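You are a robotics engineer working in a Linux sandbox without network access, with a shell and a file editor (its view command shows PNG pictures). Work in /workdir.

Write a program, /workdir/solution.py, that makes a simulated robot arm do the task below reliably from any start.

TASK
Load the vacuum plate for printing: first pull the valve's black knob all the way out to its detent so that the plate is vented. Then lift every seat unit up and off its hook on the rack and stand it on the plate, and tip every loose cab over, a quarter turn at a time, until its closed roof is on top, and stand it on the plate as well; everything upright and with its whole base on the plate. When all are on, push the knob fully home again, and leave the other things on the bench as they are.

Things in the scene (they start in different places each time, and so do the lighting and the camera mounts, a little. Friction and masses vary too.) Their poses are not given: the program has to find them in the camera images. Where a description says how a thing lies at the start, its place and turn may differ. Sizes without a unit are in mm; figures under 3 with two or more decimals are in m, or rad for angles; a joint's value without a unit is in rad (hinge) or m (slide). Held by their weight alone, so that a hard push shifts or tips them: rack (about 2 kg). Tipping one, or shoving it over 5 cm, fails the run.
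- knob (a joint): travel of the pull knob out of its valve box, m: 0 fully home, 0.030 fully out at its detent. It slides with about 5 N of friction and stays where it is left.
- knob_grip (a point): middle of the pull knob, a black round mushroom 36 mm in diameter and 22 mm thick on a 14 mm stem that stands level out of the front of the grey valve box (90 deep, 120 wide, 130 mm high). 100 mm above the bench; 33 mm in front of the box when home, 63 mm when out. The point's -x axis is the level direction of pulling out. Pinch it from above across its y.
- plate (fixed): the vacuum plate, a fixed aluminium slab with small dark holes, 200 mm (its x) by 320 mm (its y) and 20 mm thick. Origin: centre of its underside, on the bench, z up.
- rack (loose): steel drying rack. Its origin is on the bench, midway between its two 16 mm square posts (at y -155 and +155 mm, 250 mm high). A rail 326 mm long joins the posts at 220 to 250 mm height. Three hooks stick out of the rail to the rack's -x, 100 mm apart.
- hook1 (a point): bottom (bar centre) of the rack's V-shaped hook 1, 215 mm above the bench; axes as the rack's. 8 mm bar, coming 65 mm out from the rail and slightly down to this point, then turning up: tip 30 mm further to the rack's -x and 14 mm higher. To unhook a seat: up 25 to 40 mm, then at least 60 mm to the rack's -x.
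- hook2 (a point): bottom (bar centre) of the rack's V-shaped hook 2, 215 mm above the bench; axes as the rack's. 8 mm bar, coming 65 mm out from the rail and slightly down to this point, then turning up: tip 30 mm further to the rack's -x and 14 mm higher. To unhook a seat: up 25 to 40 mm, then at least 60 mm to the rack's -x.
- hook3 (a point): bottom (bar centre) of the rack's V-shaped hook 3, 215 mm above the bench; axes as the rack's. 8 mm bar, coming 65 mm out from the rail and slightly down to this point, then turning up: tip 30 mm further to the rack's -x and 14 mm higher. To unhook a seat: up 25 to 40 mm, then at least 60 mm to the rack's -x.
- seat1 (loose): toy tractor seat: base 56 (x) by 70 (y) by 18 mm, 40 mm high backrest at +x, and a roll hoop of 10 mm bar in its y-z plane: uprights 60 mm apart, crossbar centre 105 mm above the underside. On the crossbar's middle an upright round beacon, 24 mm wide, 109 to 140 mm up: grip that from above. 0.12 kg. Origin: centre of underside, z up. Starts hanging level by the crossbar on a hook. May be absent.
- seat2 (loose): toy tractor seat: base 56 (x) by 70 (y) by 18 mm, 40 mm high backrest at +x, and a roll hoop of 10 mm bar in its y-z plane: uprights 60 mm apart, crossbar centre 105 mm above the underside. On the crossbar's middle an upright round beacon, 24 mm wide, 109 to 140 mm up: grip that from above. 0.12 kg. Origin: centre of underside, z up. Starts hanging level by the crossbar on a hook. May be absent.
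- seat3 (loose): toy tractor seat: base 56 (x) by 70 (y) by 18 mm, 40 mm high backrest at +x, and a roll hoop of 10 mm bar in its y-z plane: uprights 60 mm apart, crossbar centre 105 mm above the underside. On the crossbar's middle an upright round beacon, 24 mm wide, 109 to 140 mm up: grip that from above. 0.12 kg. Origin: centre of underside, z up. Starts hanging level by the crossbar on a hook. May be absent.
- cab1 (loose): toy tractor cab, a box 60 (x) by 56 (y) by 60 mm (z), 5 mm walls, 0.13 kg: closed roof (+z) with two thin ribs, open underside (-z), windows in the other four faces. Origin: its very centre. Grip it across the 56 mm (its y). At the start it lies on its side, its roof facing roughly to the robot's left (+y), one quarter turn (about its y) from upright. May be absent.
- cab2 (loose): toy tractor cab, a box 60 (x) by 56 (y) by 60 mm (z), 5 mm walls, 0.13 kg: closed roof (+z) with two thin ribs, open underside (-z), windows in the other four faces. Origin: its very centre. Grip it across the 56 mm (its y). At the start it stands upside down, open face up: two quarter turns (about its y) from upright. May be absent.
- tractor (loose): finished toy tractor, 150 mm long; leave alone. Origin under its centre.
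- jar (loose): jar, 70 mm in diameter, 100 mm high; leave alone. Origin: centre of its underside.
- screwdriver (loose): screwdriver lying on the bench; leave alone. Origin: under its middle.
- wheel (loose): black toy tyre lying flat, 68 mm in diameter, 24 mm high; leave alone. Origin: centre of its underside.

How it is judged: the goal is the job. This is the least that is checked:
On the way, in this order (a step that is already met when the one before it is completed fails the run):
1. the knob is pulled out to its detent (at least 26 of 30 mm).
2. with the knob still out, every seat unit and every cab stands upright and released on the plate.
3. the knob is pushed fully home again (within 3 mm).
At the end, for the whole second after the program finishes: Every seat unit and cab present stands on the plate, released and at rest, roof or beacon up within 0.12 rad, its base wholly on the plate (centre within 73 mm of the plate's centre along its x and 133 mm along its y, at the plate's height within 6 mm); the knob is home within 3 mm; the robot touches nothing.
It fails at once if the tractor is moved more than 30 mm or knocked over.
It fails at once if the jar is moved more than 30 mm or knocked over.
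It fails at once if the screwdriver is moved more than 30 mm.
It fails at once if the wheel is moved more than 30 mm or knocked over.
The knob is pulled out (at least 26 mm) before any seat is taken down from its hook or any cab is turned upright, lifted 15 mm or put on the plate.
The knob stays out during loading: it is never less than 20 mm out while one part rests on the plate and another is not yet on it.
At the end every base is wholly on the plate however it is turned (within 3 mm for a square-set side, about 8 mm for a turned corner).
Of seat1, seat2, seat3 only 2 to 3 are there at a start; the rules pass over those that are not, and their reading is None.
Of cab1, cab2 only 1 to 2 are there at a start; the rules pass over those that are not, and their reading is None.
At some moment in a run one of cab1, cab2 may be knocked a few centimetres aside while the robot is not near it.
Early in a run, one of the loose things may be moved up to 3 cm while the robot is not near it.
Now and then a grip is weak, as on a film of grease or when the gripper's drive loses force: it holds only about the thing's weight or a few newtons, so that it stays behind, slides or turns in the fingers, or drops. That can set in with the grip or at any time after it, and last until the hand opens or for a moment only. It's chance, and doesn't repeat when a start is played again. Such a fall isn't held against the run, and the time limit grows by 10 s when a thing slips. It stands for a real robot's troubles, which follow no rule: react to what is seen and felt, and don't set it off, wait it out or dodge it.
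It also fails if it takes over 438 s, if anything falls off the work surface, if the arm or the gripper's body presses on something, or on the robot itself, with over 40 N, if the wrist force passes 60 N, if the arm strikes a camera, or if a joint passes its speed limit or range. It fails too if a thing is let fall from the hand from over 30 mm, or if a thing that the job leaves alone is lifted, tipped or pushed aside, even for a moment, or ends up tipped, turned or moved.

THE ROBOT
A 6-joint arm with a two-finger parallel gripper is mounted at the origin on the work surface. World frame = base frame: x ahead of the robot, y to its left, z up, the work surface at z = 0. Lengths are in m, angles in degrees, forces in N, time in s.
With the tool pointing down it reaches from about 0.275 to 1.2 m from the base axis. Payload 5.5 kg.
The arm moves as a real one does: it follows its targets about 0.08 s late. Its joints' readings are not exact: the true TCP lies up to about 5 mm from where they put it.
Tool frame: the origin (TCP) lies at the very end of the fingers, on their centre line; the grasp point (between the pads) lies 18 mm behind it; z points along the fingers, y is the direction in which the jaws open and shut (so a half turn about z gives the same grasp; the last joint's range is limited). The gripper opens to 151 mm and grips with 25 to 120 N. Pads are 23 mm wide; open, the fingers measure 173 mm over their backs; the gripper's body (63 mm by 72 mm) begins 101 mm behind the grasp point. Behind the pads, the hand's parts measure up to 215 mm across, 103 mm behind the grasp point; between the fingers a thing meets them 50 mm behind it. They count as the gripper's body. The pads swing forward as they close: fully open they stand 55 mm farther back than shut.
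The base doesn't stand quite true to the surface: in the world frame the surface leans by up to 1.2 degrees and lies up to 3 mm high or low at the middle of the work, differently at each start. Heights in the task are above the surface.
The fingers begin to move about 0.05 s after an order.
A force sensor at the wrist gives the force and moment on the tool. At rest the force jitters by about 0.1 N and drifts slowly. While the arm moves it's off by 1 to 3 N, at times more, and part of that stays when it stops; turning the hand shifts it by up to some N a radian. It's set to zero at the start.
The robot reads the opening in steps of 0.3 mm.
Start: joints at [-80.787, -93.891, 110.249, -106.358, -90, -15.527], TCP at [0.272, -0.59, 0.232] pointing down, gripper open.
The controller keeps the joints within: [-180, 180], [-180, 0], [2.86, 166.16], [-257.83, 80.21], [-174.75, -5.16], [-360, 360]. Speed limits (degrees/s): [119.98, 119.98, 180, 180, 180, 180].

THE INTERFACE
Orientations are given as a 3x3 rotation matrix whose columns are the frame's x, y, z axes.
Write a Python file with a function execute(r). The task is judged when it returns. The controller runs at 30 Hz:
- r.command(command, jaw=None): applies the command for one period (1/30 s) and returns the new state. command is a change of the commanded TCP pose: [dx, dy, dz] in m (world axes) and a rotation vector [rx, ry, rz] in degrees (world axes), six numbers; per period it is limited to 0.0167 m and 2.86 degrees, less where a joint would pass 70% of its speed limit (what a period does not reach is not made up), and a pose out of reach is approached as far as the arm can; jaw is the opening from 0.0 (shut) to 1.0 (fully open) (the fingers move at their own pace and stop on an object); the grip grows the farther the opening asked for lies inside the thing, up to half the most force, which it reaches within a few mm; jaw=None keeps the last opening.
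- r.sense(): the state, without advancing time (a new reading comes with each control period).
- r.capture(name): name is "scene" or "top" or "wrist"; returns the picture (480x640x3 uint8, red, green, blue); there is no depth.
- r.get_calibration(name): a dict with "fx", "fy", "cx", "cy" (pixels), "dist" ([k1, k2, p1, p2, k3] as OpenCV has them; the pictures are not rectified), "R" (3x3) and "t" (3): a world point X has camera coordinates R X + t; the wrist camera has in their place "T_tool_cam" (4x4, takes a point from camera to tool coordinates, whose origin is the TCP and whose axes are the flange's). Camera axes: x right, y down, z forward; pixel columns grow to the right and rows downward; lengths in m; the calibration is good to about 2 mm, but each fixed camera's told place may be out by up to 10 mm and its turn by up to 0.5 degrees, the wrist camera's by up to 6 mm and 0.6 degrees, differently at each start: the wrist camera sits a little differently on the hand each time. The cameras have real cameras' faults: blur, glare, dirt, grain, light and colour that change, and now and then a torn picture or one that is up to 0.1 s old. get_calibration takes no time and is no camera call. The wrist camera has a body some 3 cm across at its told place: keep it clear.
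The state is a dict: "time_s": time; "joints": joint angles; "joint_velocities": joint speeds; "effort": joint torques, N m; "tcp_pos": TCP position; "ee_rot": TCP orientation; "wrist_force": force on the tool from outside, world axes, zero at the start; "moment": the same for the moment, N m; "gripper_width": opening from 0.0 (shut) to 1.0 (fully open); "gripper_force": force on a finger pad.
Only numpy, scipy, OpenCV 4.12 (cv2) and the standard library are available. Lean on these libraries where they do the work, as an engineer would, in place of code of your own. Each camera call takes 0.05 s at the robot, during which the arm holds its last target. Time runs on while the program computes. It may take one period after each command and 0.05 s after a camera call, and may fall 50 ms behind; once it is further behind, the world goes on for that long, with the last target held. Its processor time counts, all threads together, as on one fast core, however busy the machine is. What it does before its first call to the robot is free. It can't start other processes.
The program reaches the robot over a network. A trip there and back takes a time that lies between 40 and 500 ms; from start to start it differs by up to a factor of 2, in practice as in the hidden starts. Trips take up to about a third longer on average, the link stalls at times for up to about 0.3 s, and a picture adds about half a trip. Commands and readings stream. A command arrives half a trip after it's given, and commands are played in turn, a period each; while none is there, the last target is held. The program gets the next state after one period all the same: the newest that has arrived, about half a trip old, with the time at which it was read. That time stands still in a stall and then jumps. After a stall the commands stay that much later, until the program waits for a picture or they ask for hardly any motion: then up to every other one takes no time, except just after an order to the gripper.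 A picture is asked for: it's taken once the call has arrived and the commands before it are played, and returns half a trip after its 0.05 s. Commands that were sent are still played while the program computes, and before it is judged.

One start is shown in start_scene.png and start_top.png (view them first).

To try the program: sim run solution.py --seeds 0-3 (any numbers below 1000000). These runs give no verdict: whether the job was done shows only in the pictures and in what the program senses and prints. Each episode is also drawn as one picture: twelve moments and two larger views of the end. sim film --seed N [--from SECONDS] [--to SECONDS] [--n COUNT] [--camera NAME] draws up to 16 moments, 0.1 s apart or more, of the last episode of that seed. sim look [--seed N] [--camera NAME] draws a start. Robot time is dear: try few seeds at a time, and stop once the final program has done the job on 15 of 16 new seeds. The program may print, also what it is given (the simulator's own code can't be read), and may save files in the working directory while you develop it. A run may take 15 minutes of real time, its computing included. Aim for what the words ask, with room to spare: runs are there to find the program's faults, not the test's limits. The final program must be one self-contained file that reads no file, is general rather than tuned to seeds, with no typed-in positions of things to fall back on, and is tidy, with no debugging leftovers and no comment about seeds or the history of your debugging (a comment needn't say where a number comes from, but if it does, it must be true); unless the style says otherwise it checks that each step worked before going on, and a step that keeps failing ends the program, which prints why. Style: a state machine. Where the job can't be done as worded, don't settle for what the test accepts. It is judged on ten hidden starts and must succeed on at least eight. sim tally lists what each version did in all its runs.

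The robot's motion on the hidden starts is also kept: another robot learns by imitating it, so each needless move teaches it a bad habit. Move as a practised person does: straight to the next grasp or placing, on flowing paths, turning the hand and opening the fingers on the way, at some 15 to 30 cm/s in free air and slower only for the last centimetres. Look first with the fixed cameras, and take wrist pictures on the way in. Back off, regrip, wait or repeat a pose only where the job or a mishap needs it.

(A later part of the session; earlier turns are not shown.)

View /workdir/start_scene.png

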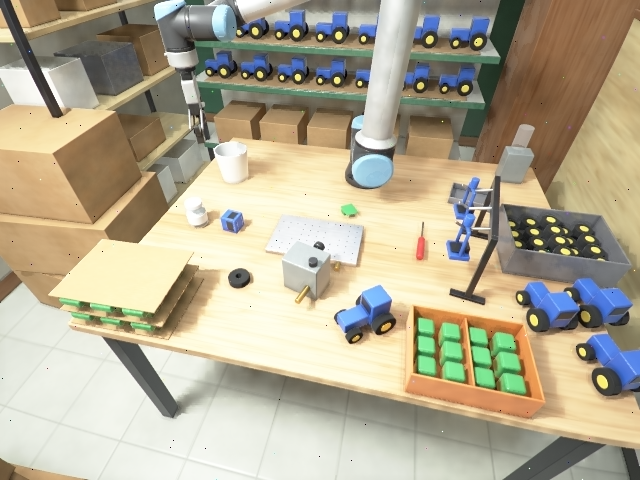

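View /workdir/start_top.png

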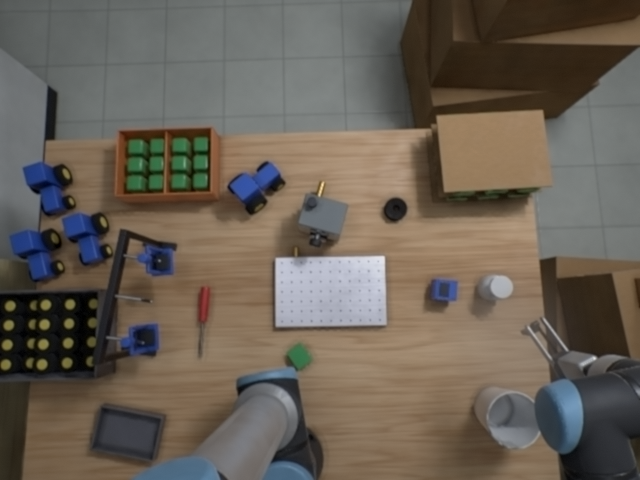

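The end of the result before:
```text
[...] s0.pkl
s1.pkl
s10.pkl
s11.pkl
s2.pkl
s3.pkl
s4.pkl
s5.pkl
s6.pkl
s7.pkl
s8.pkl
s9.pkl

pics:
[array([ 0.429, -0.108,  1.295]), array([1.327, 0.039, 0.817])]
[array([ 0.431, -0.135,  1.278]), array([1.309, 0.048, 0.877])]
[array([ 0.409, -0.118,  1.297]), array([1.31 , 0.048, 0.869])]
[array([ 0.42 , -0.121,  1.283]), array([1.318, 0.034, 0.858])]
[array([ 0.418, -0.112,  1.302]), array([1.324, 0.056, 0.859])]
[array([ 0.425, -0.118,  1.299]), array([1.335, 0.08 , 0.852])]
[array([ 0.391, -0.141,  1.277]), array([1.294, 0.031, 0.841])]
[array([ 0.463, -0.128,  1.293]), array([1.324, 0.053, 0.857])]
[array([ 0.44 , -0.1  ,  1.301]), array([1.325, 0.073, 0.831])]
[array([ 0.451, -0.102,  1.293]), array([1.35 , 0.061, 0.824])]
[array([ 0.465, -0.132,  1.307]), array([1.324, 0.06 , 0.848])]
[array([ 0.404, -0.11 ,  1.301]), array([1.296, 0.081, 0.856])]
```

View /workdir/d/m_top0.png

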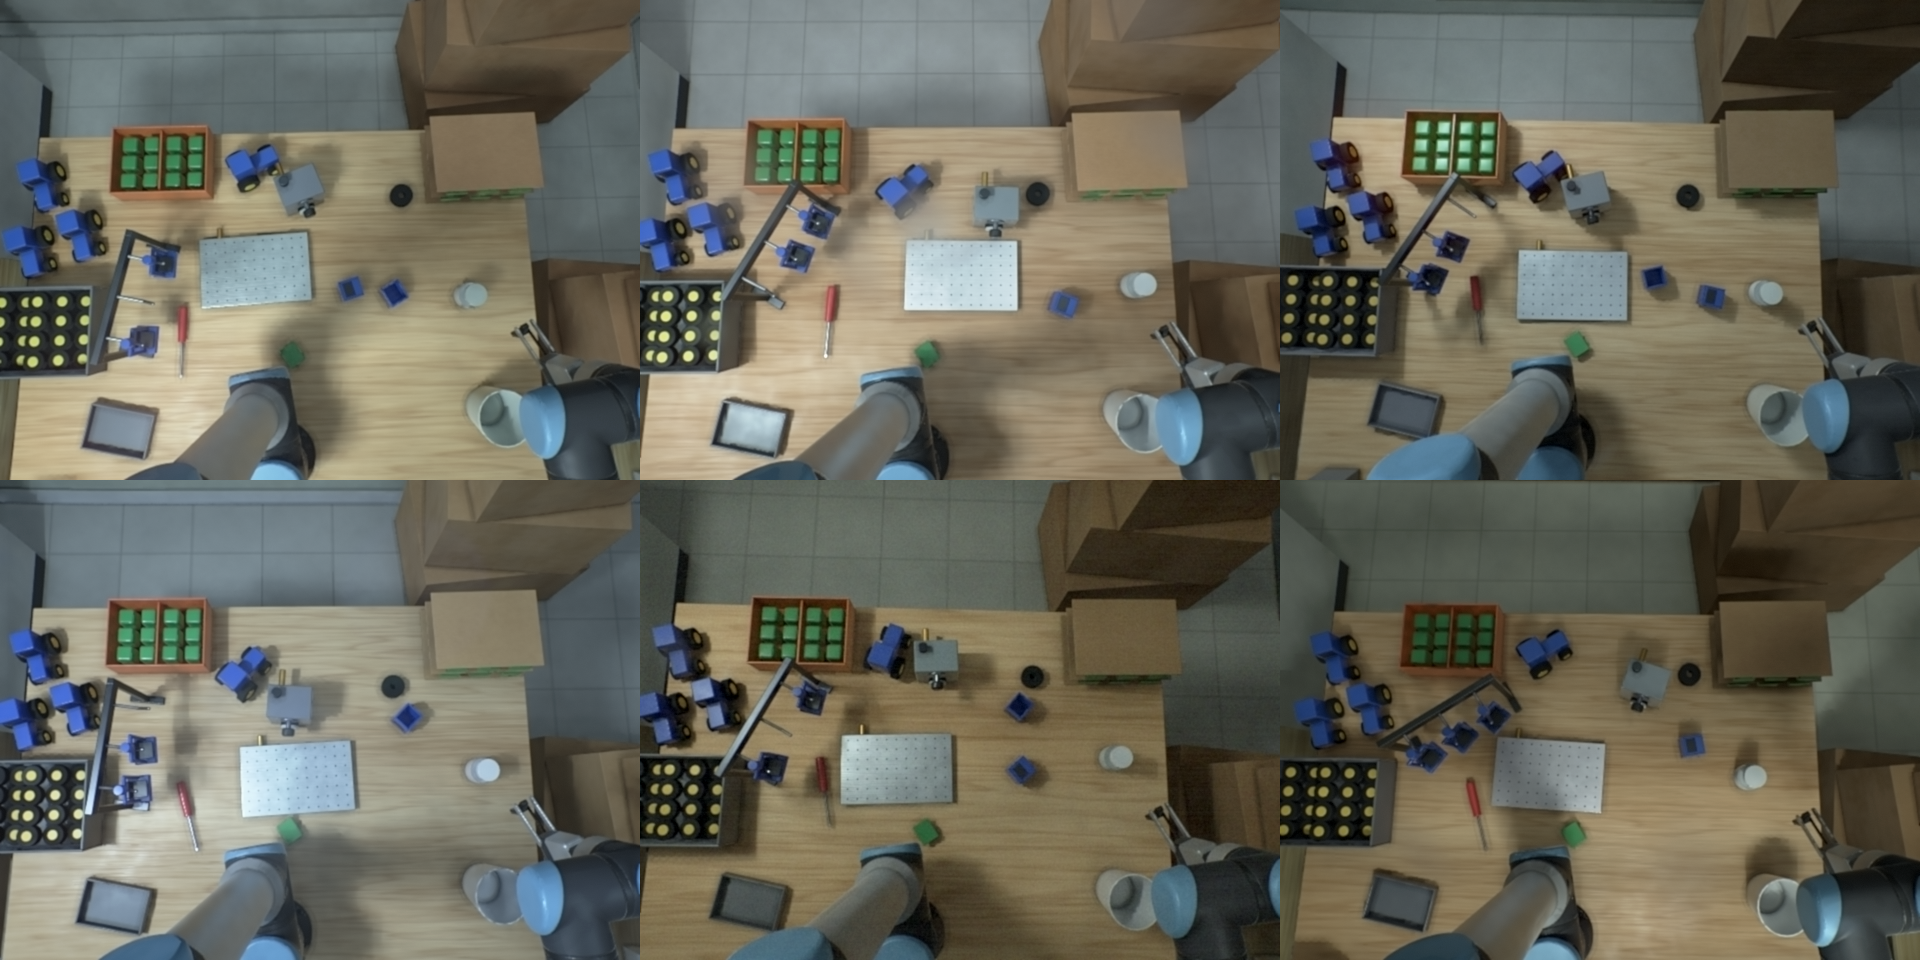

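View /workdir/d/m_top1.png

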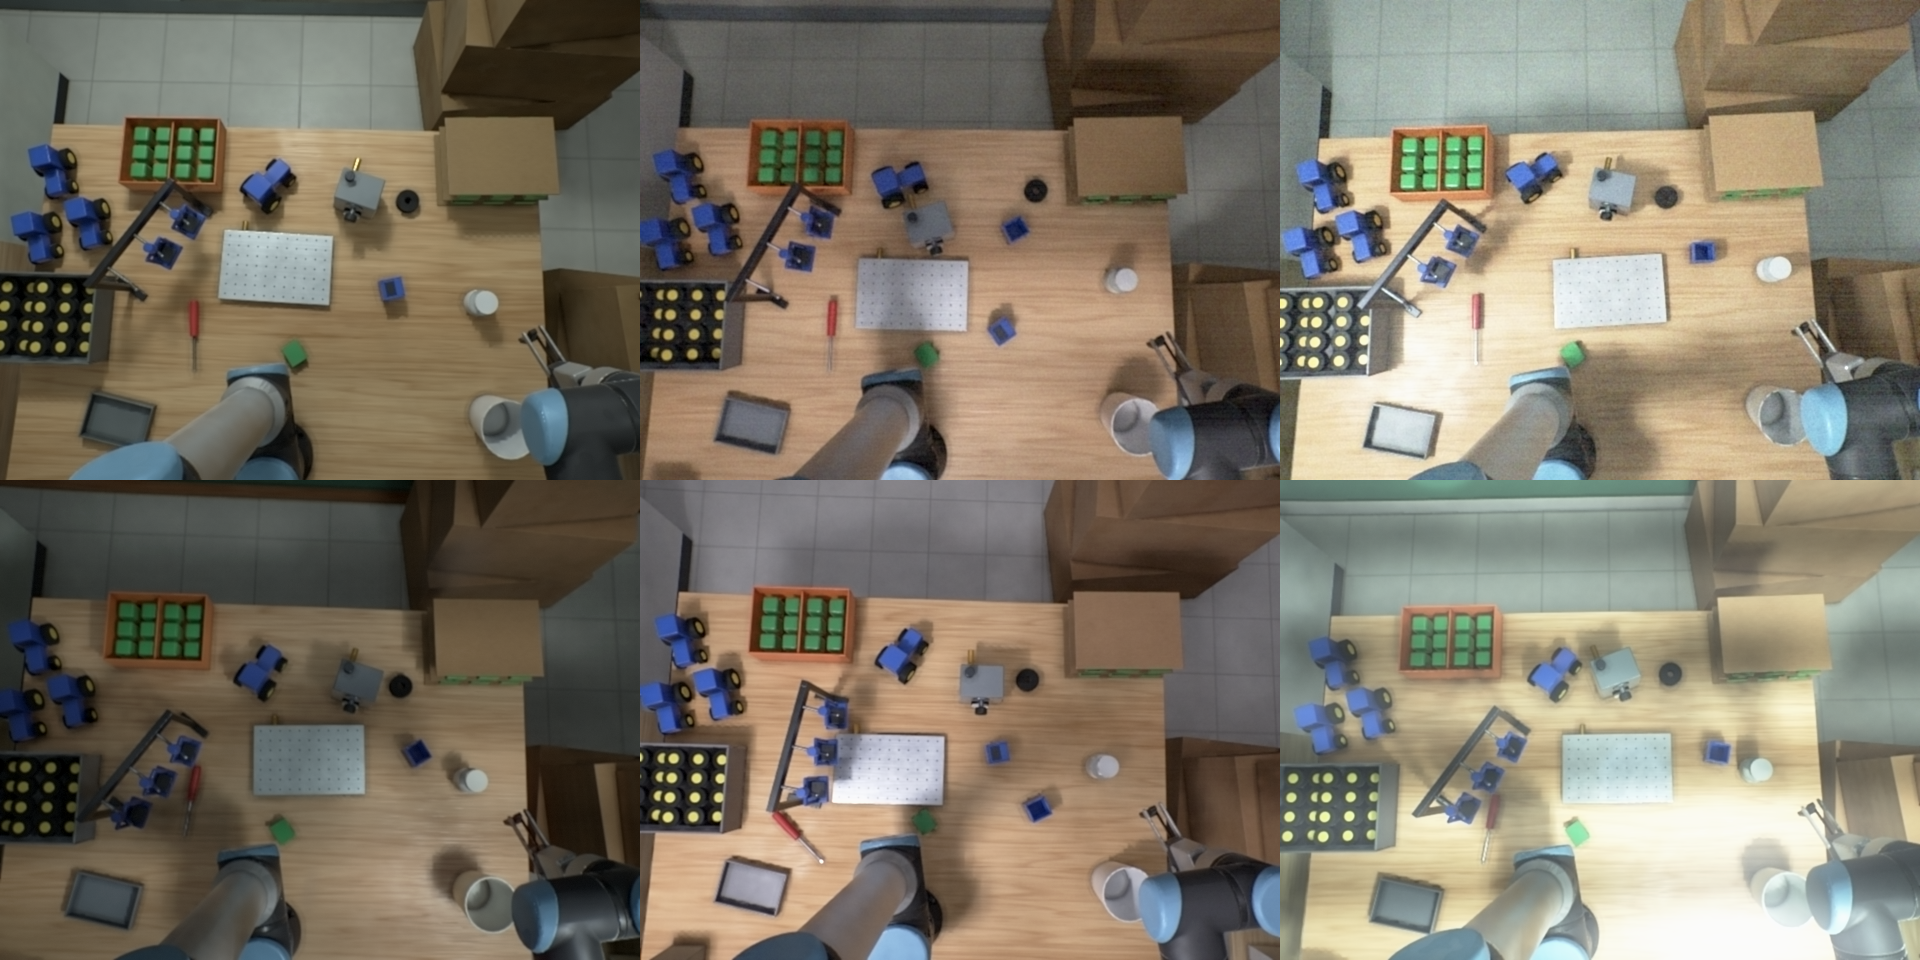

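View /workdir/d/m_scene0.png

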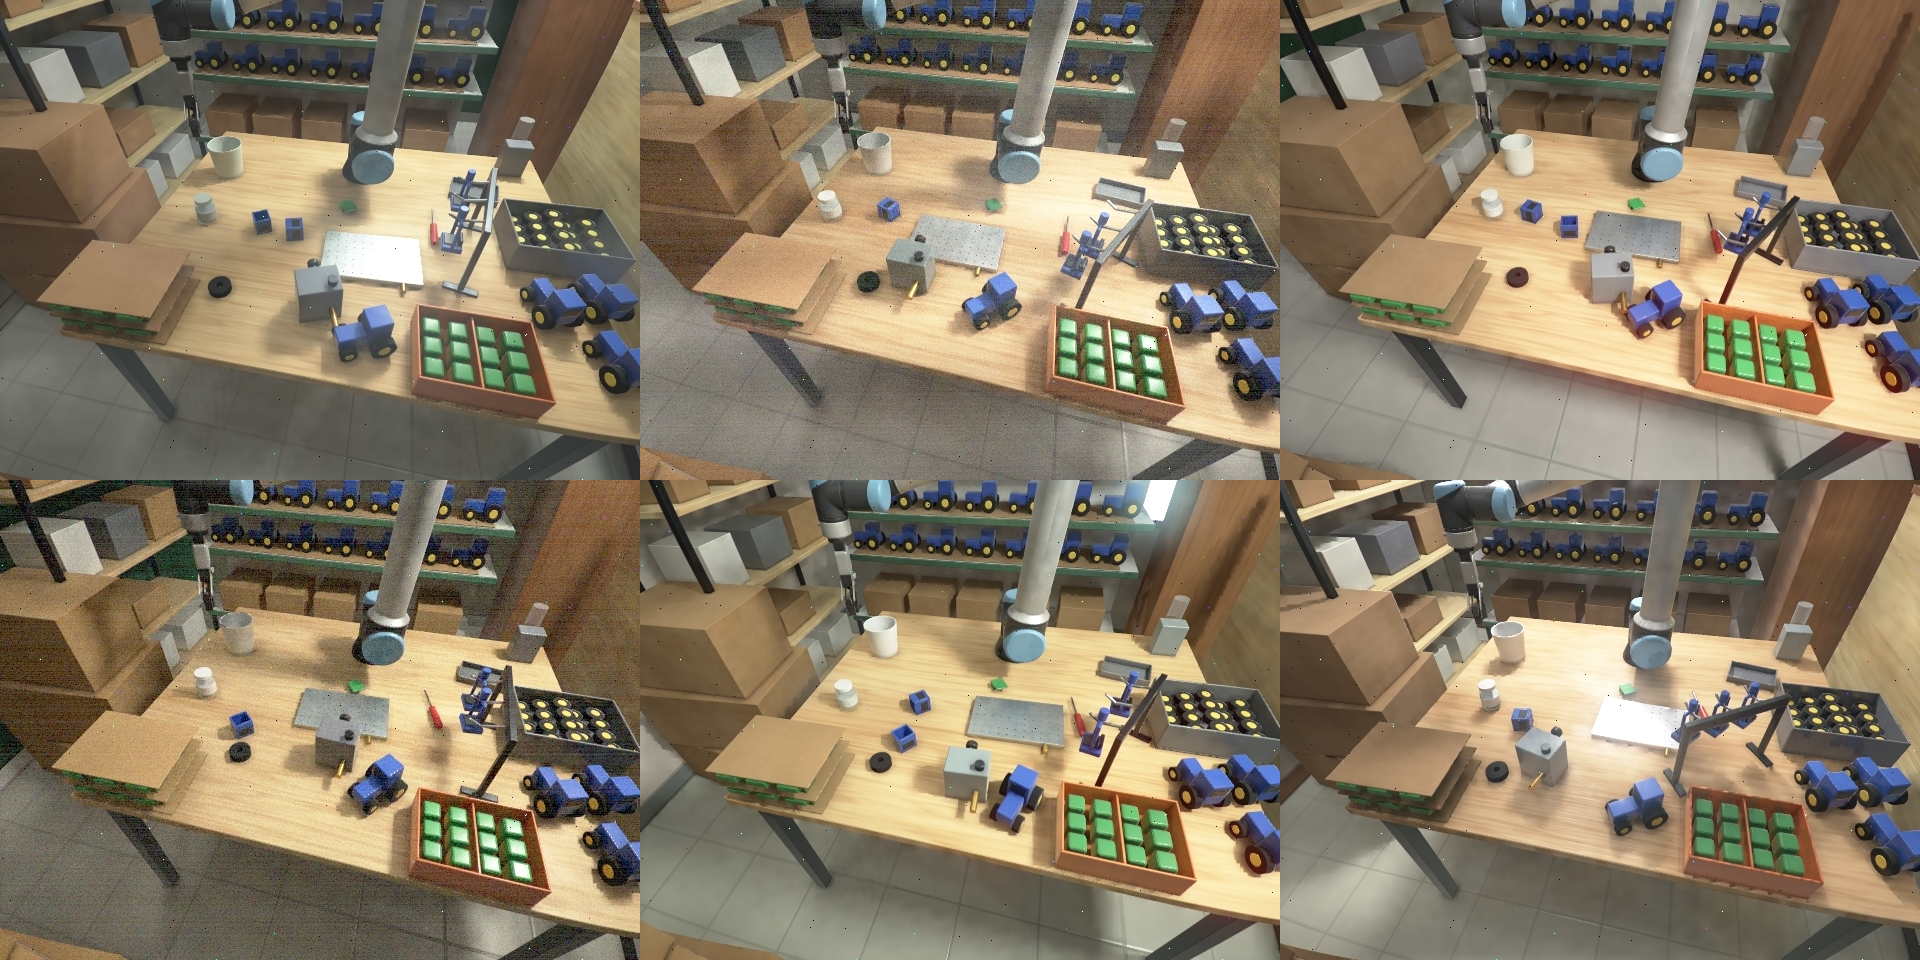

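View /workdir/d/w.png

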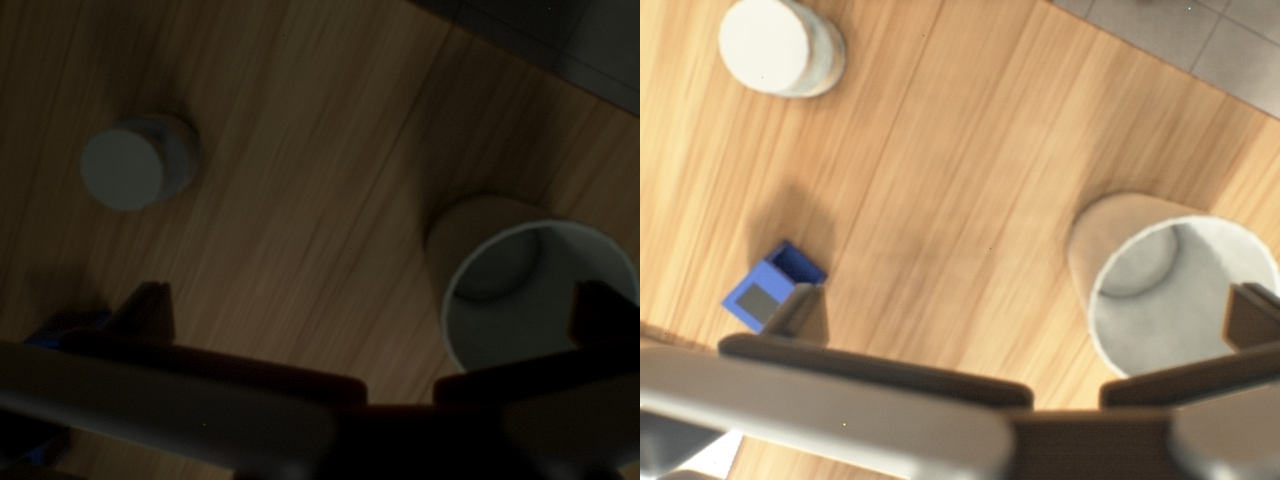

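```bash
cd /workdir; cat > m2.py <<'E'
import pickle,cv2,numpy as np
D=[pickle.load(open(f'd/s{k}.pkl','rb')) for k in range(12)]
f=lambda im:cv2.resize(im,None,fx=4,fy=4,interpolation=cv2.INTER_CUBIC)
d=D[0]
cv2.imwrite('d/z.png',np.vstack([f(d['top'][1][0][140:390,70:500,::-1]),f(d['scene'][1][0][160:340,130:560,::-1])]))
E
python3 m2.py
```

View /workdir/d/z.png

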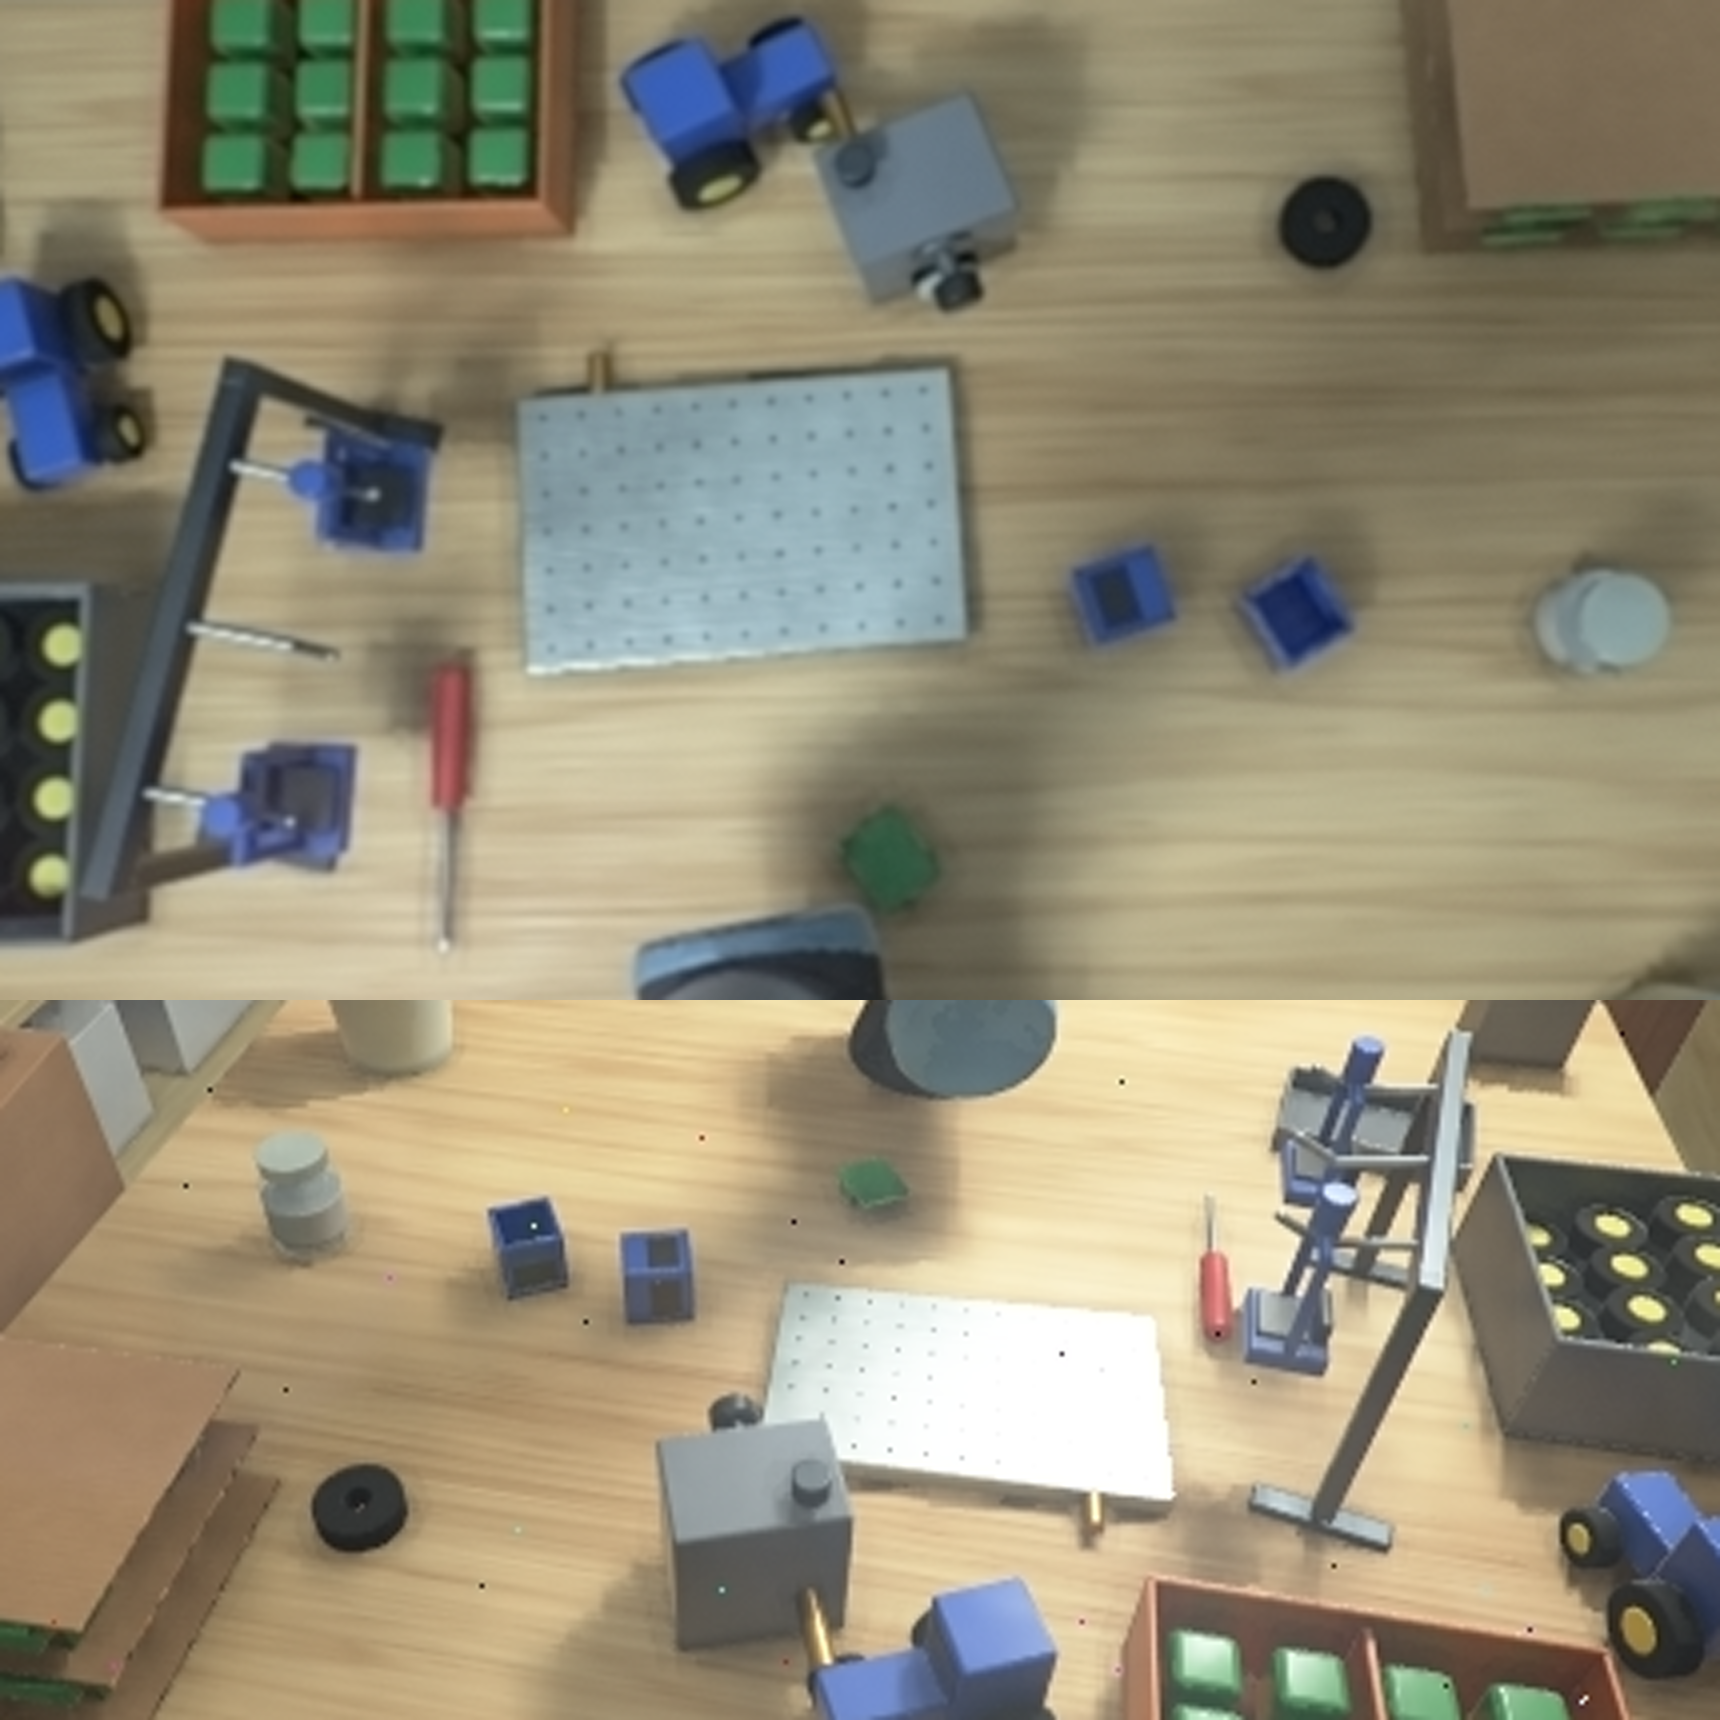

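```bash
cd /workdir; cat > m3.py <<'E'
import pickle,cv2,numpy as np
D=[pickle.load(open(f'd/s{k}.pkl','rb')) for k in range(12)]
for n,sl in (('top',np.s_[130:400,60:540]),('scene',np.s_[130:400,100:580])):
  o=[]
  for d in D:
    im=cv2.GaussianBlur(cv2.medianBlur(d[n][1][0],3).astype(np.float32),(0,0),.7)[sl]
    L=np.log(im+6); c=L[...,0]-L[...,2]; 
    print(n,np.median(im.reshape(-1,3),0).round(),np.percentile(c,[1,5,10,50,90]).round(2))
    o.append(cv2.applyColorMap(np.clip(128+c*128,0,255).astype(np.uint8),cv2.COLORMAP_TURBO))
  cv2.imwrite(f'd/c_{n}.png',np.vstack([np.hstack(o[i:i+4]) for i in (0,4,8)]))
cv2.imwrite('d/z.png',np.vstack([cv2.imread('d/c_top.png'),cv2.imread('d/c_scene.png')]))
ims=[d['wrist'][1][0][:,:,::-1] for d in D]
cv2.imwrite('d/w.png',cv2.resize(np.vstack([np.hstack(ims[i:i+4]) for i in (0,4,8)]),None,fx=.75,fy=.75))
E
python3 m3.py
```

View /workdir/d/z.png

View /workdir/d/w.png

```text
top [134. 127. 106.] [-0.98 -0.26 -0.2   0.26  0.35]
top [147. 134. 112.] [-0.67 -0.2  -0.12  0.27  0.35]
top [125. 117.  93.] [-0.71 -0.19 -0.17  0.29  0.36]
top [144. 143. 130.] [-0.91 -0.32 -0.25  0.12  0.2 ]
top [120. 109.  79.] [-0.73 -0.15 -0.09  0.41  0.51]
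top [107.  96.  72.] [-0.92 -0.15 -0.06  0.4   0.51]
top [133. 115.  84.] [-0.81 -0.13 -0.09  0.43  0.51]
top [143. 117.  97.] [-0.82 -0.11 -0.06  0.39  0.49]
top [202. 180. 147.] [-0.7  -0.15 -0.05  0.3   0.4 ]
top [100.  89.  68.] [-0.89 -0.2  -0.13  0.35  0.47]
top [148. 123. 104.] [-0.85 -0.15 -0.07  0.41  0.49]
top [187. 180. 149.] [-0.53 -0.16 -0.1   0.22  0.32]
scene [153. 134. 108.] [-0.48 -0.08 -0.03  0.33  0.45]
scene [181. 158. 126.] [-0.39 -0.03  0.01  0.34  0.52]
scene [172. 150. 125.] [-0.56 -0.04  0.03  0.42  0.55]
scene [161. 144. 110.] [-0.58 -0.02  0.05  0.41  0.62]
scene [161. 150. 113.] [-0.66 -0.06  0.02  0.42  0.58]
scene [162. 140. 113.] [-0.5  -0.08  0.    0.33  0.48]
scene [129. 111.  86.] [-0.65 -0.13 -0.03  0.41  0.5 ]
scene [172. 150. 122.] [-0.33 -0.06  0.    0.32  0.51]
scene [178. 153. 120.] [-0.46  0.01  0.08  0.41  0.59]
scene [194. 172. 137.] [-0.64 -0.12  0.    0.31  0.59]
scene [159. 136. 107.] [-0.5  -0.05 -0.    0.39  0.5 ]
scene [142. 120.  90.] [-0.58 -0.07  0.02  0.45  0.58]
```

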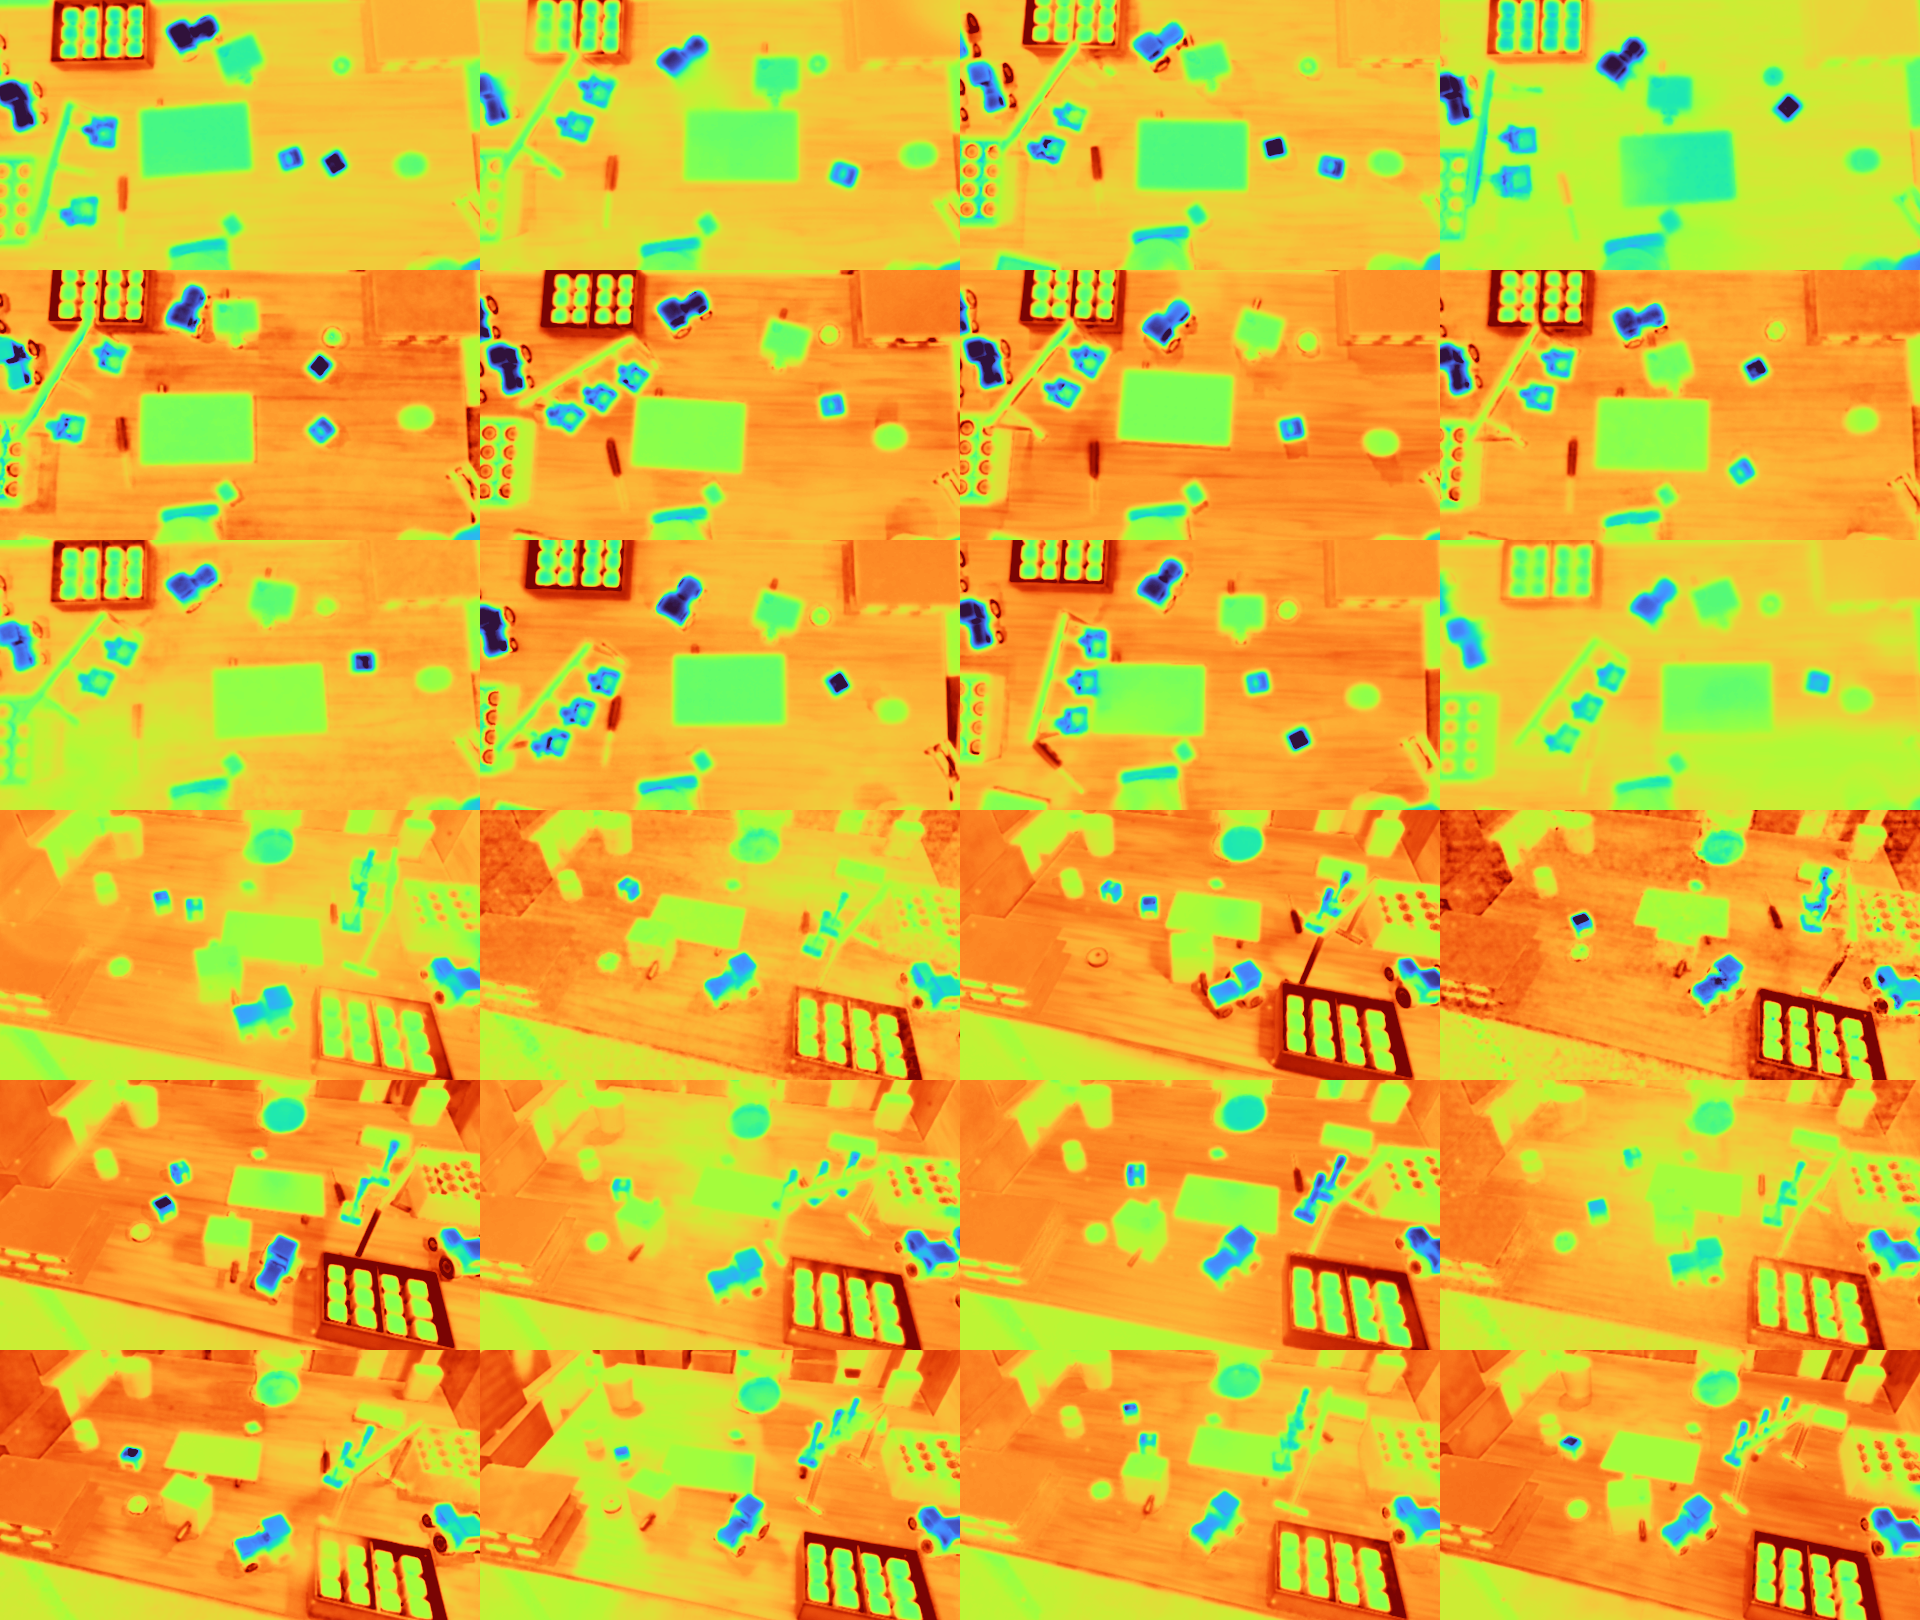

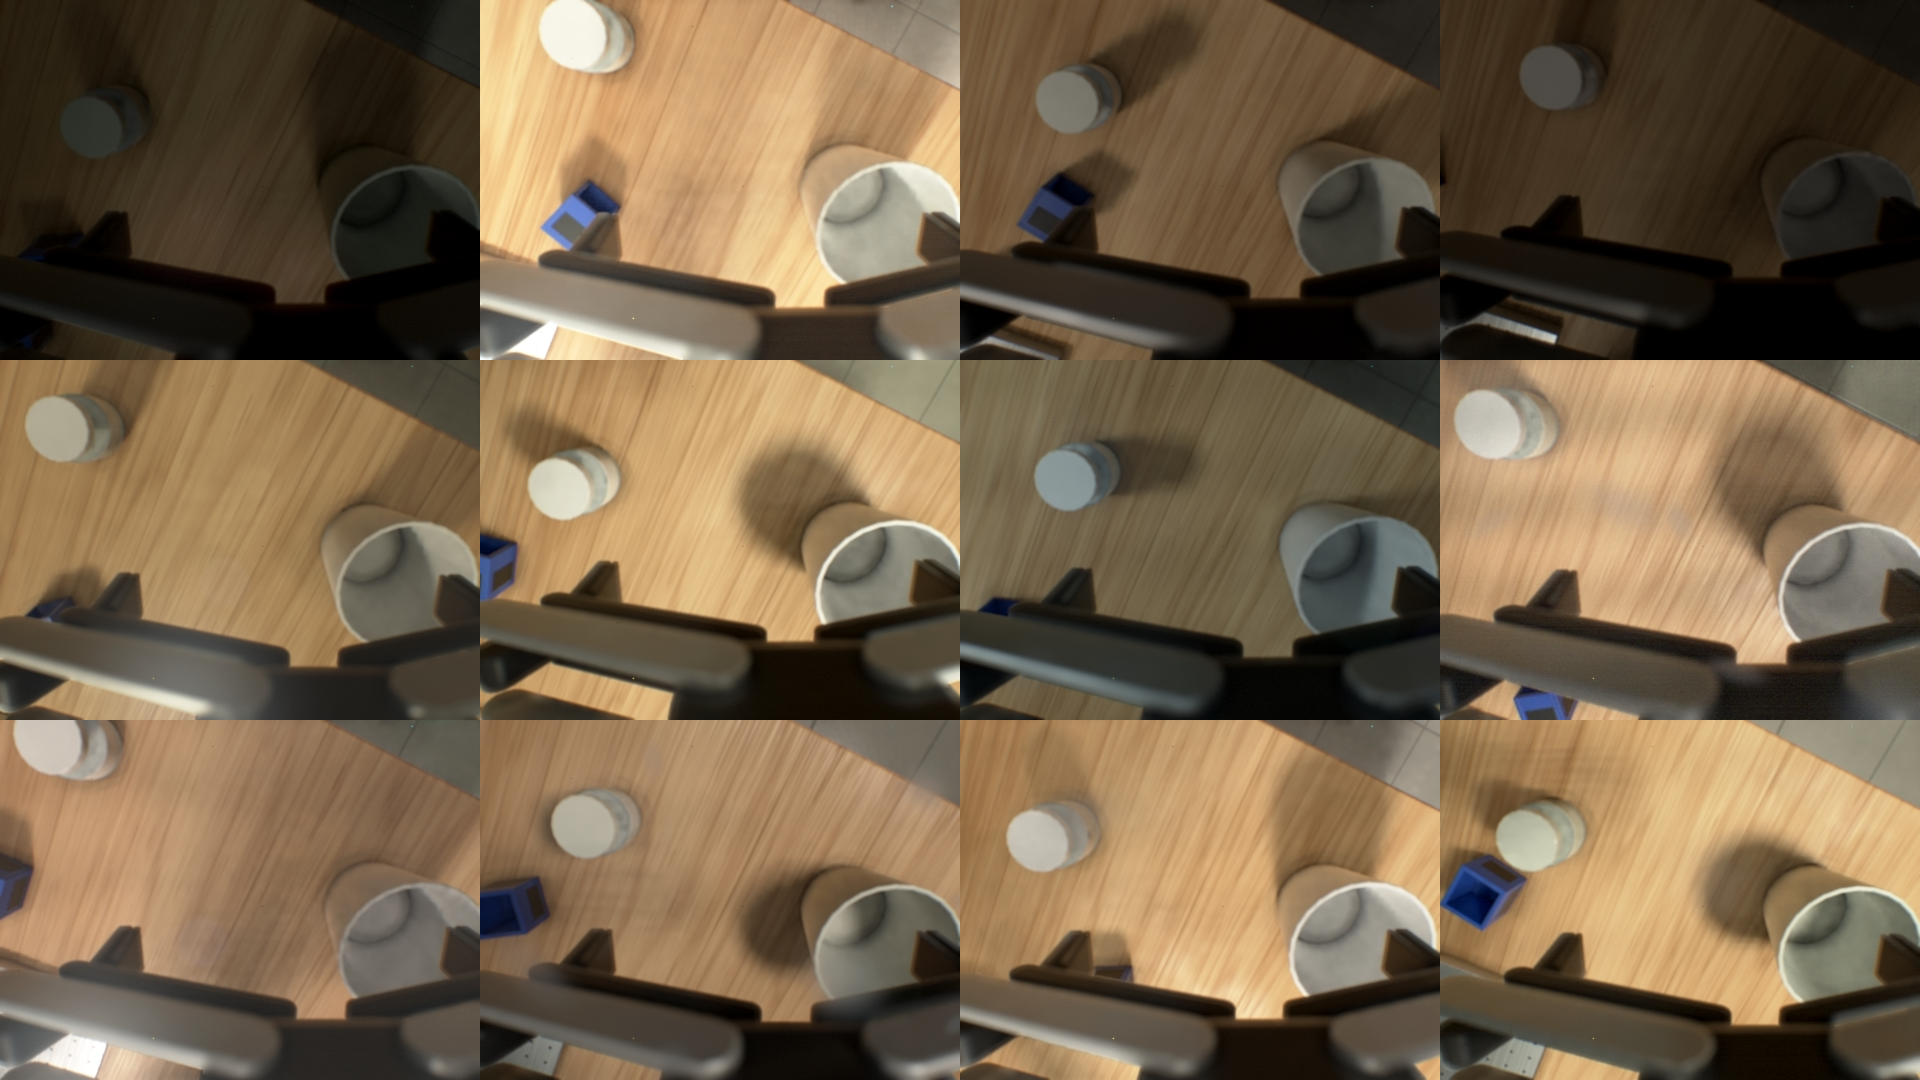

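```bash
cd /workdir; cat > ex.py <<'E'
import numpy as np, cv2, pickle
from scipy.spatial.transform import Rotation as Ro
def back(c,uv,z):
    K=np.array([[c['fx'],0,c['cx']],[0,c['fy'],c['cy']],[0,0,1]])
    n=cv2.undistortPoints(np.array([[uv]],float),K,c['dist']).ravel()
    d=c['R'].T@np.r_[n,1];o=-c['R'].T@c['t'];return o+d*(z-o[2])/d[2]
def down(yaw,tilt=0):
    return Ro.from_euler('z',yaw,degrees=True)*Ro.from_euler('y',tilt,degrees=True)*Ro.from_euler('x',180,degrees=True)
def execute(r):
    s=r.sense();P=[s['tcp_pos'].copy(),Ro.from_matrix(s['ee_rot'])];log=[];pics=[]
    def cmd(c,jaw=None):
        s=r.command(c,jaw);log.append((P[0].copy(),jaw,s));return s
    def go(p,R,jaw=None,v=.25):
        d=np.array(p)-P[0];rv=(R*P[1].inv()).as_rotvec(degrees=True)
        n=int(max(np.linalg.norm(d)/v,np.linalg.norm(rv)/45,.4)*30)
        u=np.linspace(0,1,n+1);u=u*u*(3-2*u)
        for k in np.diff(u):
            P[0]=P[0]+d*k;cmd(np.r_[d*k,rv*k],jaw)
        P[1]=R
    def wait(n,jaw=None):
        for _ in range(n): cmd(np.zeros(6),jaw)
    def pic(name,cam='wrist'):
        wait(8);im=r.capture(cam);s=cmd(np.zeros(6));pics.append((name,cam,im,s));print(name,s['time_s'],(s['tcp_pos']-P[0]).round(5),s['wrist_force'].round(1),s['gripper_width'])
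    cal={n:r.get_calibration(n) for n in('top','scene','wrist')};c=cal['top']
    pic('top','top');pic('scene','scene');pic('start')
    pl=back(c,(249,289),.02);kn=back(c,(341,228),.1);c1=back(c,(357,272),.06);c2=back(c,(398,328),.06);se=back(c,(174,271),.259)
    print(pl,kn,c1,c2,se)
    go([c2[0],c2[1],.25],down(-65),.6);pic('a')
    go([c2[0],c2[1],.13],down(-65),.6);pic('cab2')
    go([c1[0],c1[1],.13],down(-80),.6);pic('cab1')
    go([c1[0],c1[1]+.06,.13],down(-80,-45),.6);pic('cab1 tilt')
    go([c1[0],c1[1],.25],down(-40),.4);pic('mid')
    go([kn[0]-.03,kn[1],.22],down(0),.4);pic('knob0')
    go([kn[0],kn[1],.16],down(0),.4);pic('knob0b')
    go([kn[0]-.1,kn[1],.22],down(0,-30),.4);pic('knobtilt')
    go([pl[0]-.03,pl[1]-.07,.2],down(0),.4);pic('plate0')
    for j in (0,.16,.3,.5,.75,1.):
        wait(25,j);pic('jaw%g'%j)
    go([pl[0],pl[1]-.07,.2],down(80),.3);pic('plate80')
    go([pl[0],pl[1]-.03,.33],down(80),.3);pic('pre')
    go([se[0]-.01,se[1]-.06,.33],down(80),.3);pic('seat a')
    go([se[0],se[1],.30],down(80),.3);pic('seat b')
    go([pl[0],pl[1]-.03,.33],down(80,-30),.3);pic('seat tilt')
    go([pl[0],pl[1]-.05,.33],down(-100+360*0+90),.3)
    go([se[0],se[1],.33],down(-100),.3);pic('seat rev')
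    go([pl[0],pl[1]-.07,.33],down(-100),0);pic('plate rev high')
    go([pl[0],pl[1]-.07,.15],down(-100),0);pic('plate rev')
    go([pl[0],pl[1]-.07,.04],down(-100),0);pic('low')
    f0=log[-1][2]['wrist_force'][2];i0=len(log)
    for k in range(400):
        P[0]=P[0]+[0,0,-.00015];s=cmd([0,0,-.00015,0,0,0])
        if s['wrist_force'][2]-f0>10:break
    wait(20)
    for p,j,s in log[-36:]:print(round(s['time_s'],3),round(p[2],5),s['tcp_pos'][2].round(5),s['wrist_force'].round(1))
    go(P[0]+[0,0,.05],P[1])
    pickle.dump((cal,pics,log),open('/workdir/d/ex.pkl','wb'))
E
sim run ex.py --seeds 10; cat > m4.py <<'E'
import pickle,cv2,numpy as np
cal,pics,log=pickle.load(open('d/ex.pkl','rb'))
ims=[]
for n,c,im,s in pics[3:]:
    im=im[:,:,::-1].copy();cv2.putText(im,n,(5,20),0,.7,(0,0,255),2);ims.append(im)
while len(ims)%9: ims.append(ims[0]*0)
for k in range(len(ims)//9): cv2.imwrite(f'd/e{k}.png',np.vstack([np.hstack(ims[9*k+i:9*k+i+3]) for i in (0,3,6)]))
E
python3 m4.py
```

View /workdir/d/e0.png

View /workdir/d/e1.png

View /workdir/d/e2.png

```text
seed 10: stopped at 44.94 s: the force at the wrist passed 60 N (44.94 s)
  peaks (forces smoothed over 0.04 s; joint_speed as a share of its limit): {'wrist_N': 60.87, 'joint_speed': 0.7}
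  printed:
    top 0.5833 [-0. -0.  0.] [ 0.1 -0.  -0.1] 0.9995888594164458
    scene 1.3833 [-0. -0.  0.] [ 0.2 -0.2 -0.1] 0.9995888594164458
    start 2.075 [-0. -0.  0.] [ 0.   0.  -0.1] 0.9995888594164458
    [0.42580957 0.07453648 0.02      ] [ 0.60172803 -0.18648945  0.1       ] [ 0.48211251 -0.23595758  0.06      ] [ 0.32784677 -0.35374712  0.06      ] [0.47118474 0.21750217 0.259     ]
    a 3.7667 [0. 0. 0.] [-0.  -0.   0.2] 0.5994098143236075
    cab2 4.9417 [-0.  0. -0.] [-0.4 -0.1 -0.2] 0.5994098143236075
    cab1 6.425 [ 0.  0. -0.] [-0.3 -0.1 -0.2] 0.5994098143236075
    cab1 tilt 8.125 [-0.e+00  1.e-05 -0.e+00] [-0.1 -0.3 -0.1] 0.5994098143236075
    mid 10.1333 [-0. -0. -0.] [-0.2 -0.2 -0. ] 0.40017904509283825
    knob0 11.7 [0. 0. 0.] [ 0.1 -0.4  0.1] 0.40017904509283825
    knob0b 12.8167 [ 0.  0. -0.] [ 0.1 -0.4  0.1] 0.40017904509283825
    knobtilt 14.2 [-1.e-05 -1.e-05  0.e+00] [ 0.3 -0.6  0.1] 0.40017904509283825
    plate0 15.7583 [-0.e+00  1.e-05  0.e+00] [ 0.1 -0.4 -0.3] 0.40017904509283825
    jaw0 17.3 [-0.  0.  0.] [ 0.1 -0.6 -0.3] 0.0
    jaw0.16 18.8333 [-0.  0.  0.] [ 0.1 -0.7 -0.4] 0.15972811671087533
    jaw0.3 20.3833 [-0.  0.  0.] [ 0.1 -0.6 -0.5] 0.30056366047745364
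    jaw0.5 21.9167 [ 0. -0.  0.] [ 0.1 -0.8 -0.3] 0.4997944297082229
    jaw0.75 23.4583 [-0. -0.  0.] [-0.1 -0.8 -0.3] 0.7505503978779842
    jaw1 25.0083 [-0. -0.  0.] [-0.1 -0.7 -0.4] 0.9995888594164458
    plate80 27.5 [-0.  0.  0.] [ 0.1 -0.6 -0.2] 0.30056366047745364
    pre 28.7333 [-0.  0.  0.] [ 0.5 -0.3 -0.2] 0.30056366047745364
    seat a 29.925 [-0.  0. -0.] [ 0.4 -0.6 -0.1] 0.30056366047745364
    seat b 31.0167 [-0.e+00  1.e-05 -0.e+00] [ 0.2 -0.6  0.1] 0.30056366047745364
    seat tilt 32.4417 [ 0.00577  0.02257 -0.00436] [ 0.4 -0.5 -0.2] 0.30056366047745364
    seat rev 37.2417 [ 0.00577  0.02258 -0.00436] [ 0.  -0.3  0. ] 0.30056366047745364
    plate rev high 38.8167 [ 0.00576  0.02257 -0.00436] [-0.  -0.2 -0.3] 0.0
    plate rev 40.2167 [ 0.00576  0.02258 -0.00436] [-0.1 -0.1 -0.1] 0.0
    low 41.375 [ 0.00577  0.02258 -0.00436] [-0.1 -0.3 -0.1] 0.0
seed 10 drawn, picture: /workdir/pics/film_13_10.png
1 run
Traceback (most recent call last):
  File "/workdir/m4.py", line 2, in <module>
    cal,pics,log=pickle.load(open('d/ex.pkl','rb'))
                             ~~~~^^^^^^^^^^^^^^^^^
FileNotFoundError: [Errno 2] No such file or directory: 'd/ex.pkl'
```

```text
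The path /workdir/d/e0.png does not exist. Please provide a valid path.
```

```text
The path /workdir/d/e1.png does not exist. Please provide a valid path.
```

```text
The path /workdir/d/e2.png does not exist. Please provide a valid path.
```

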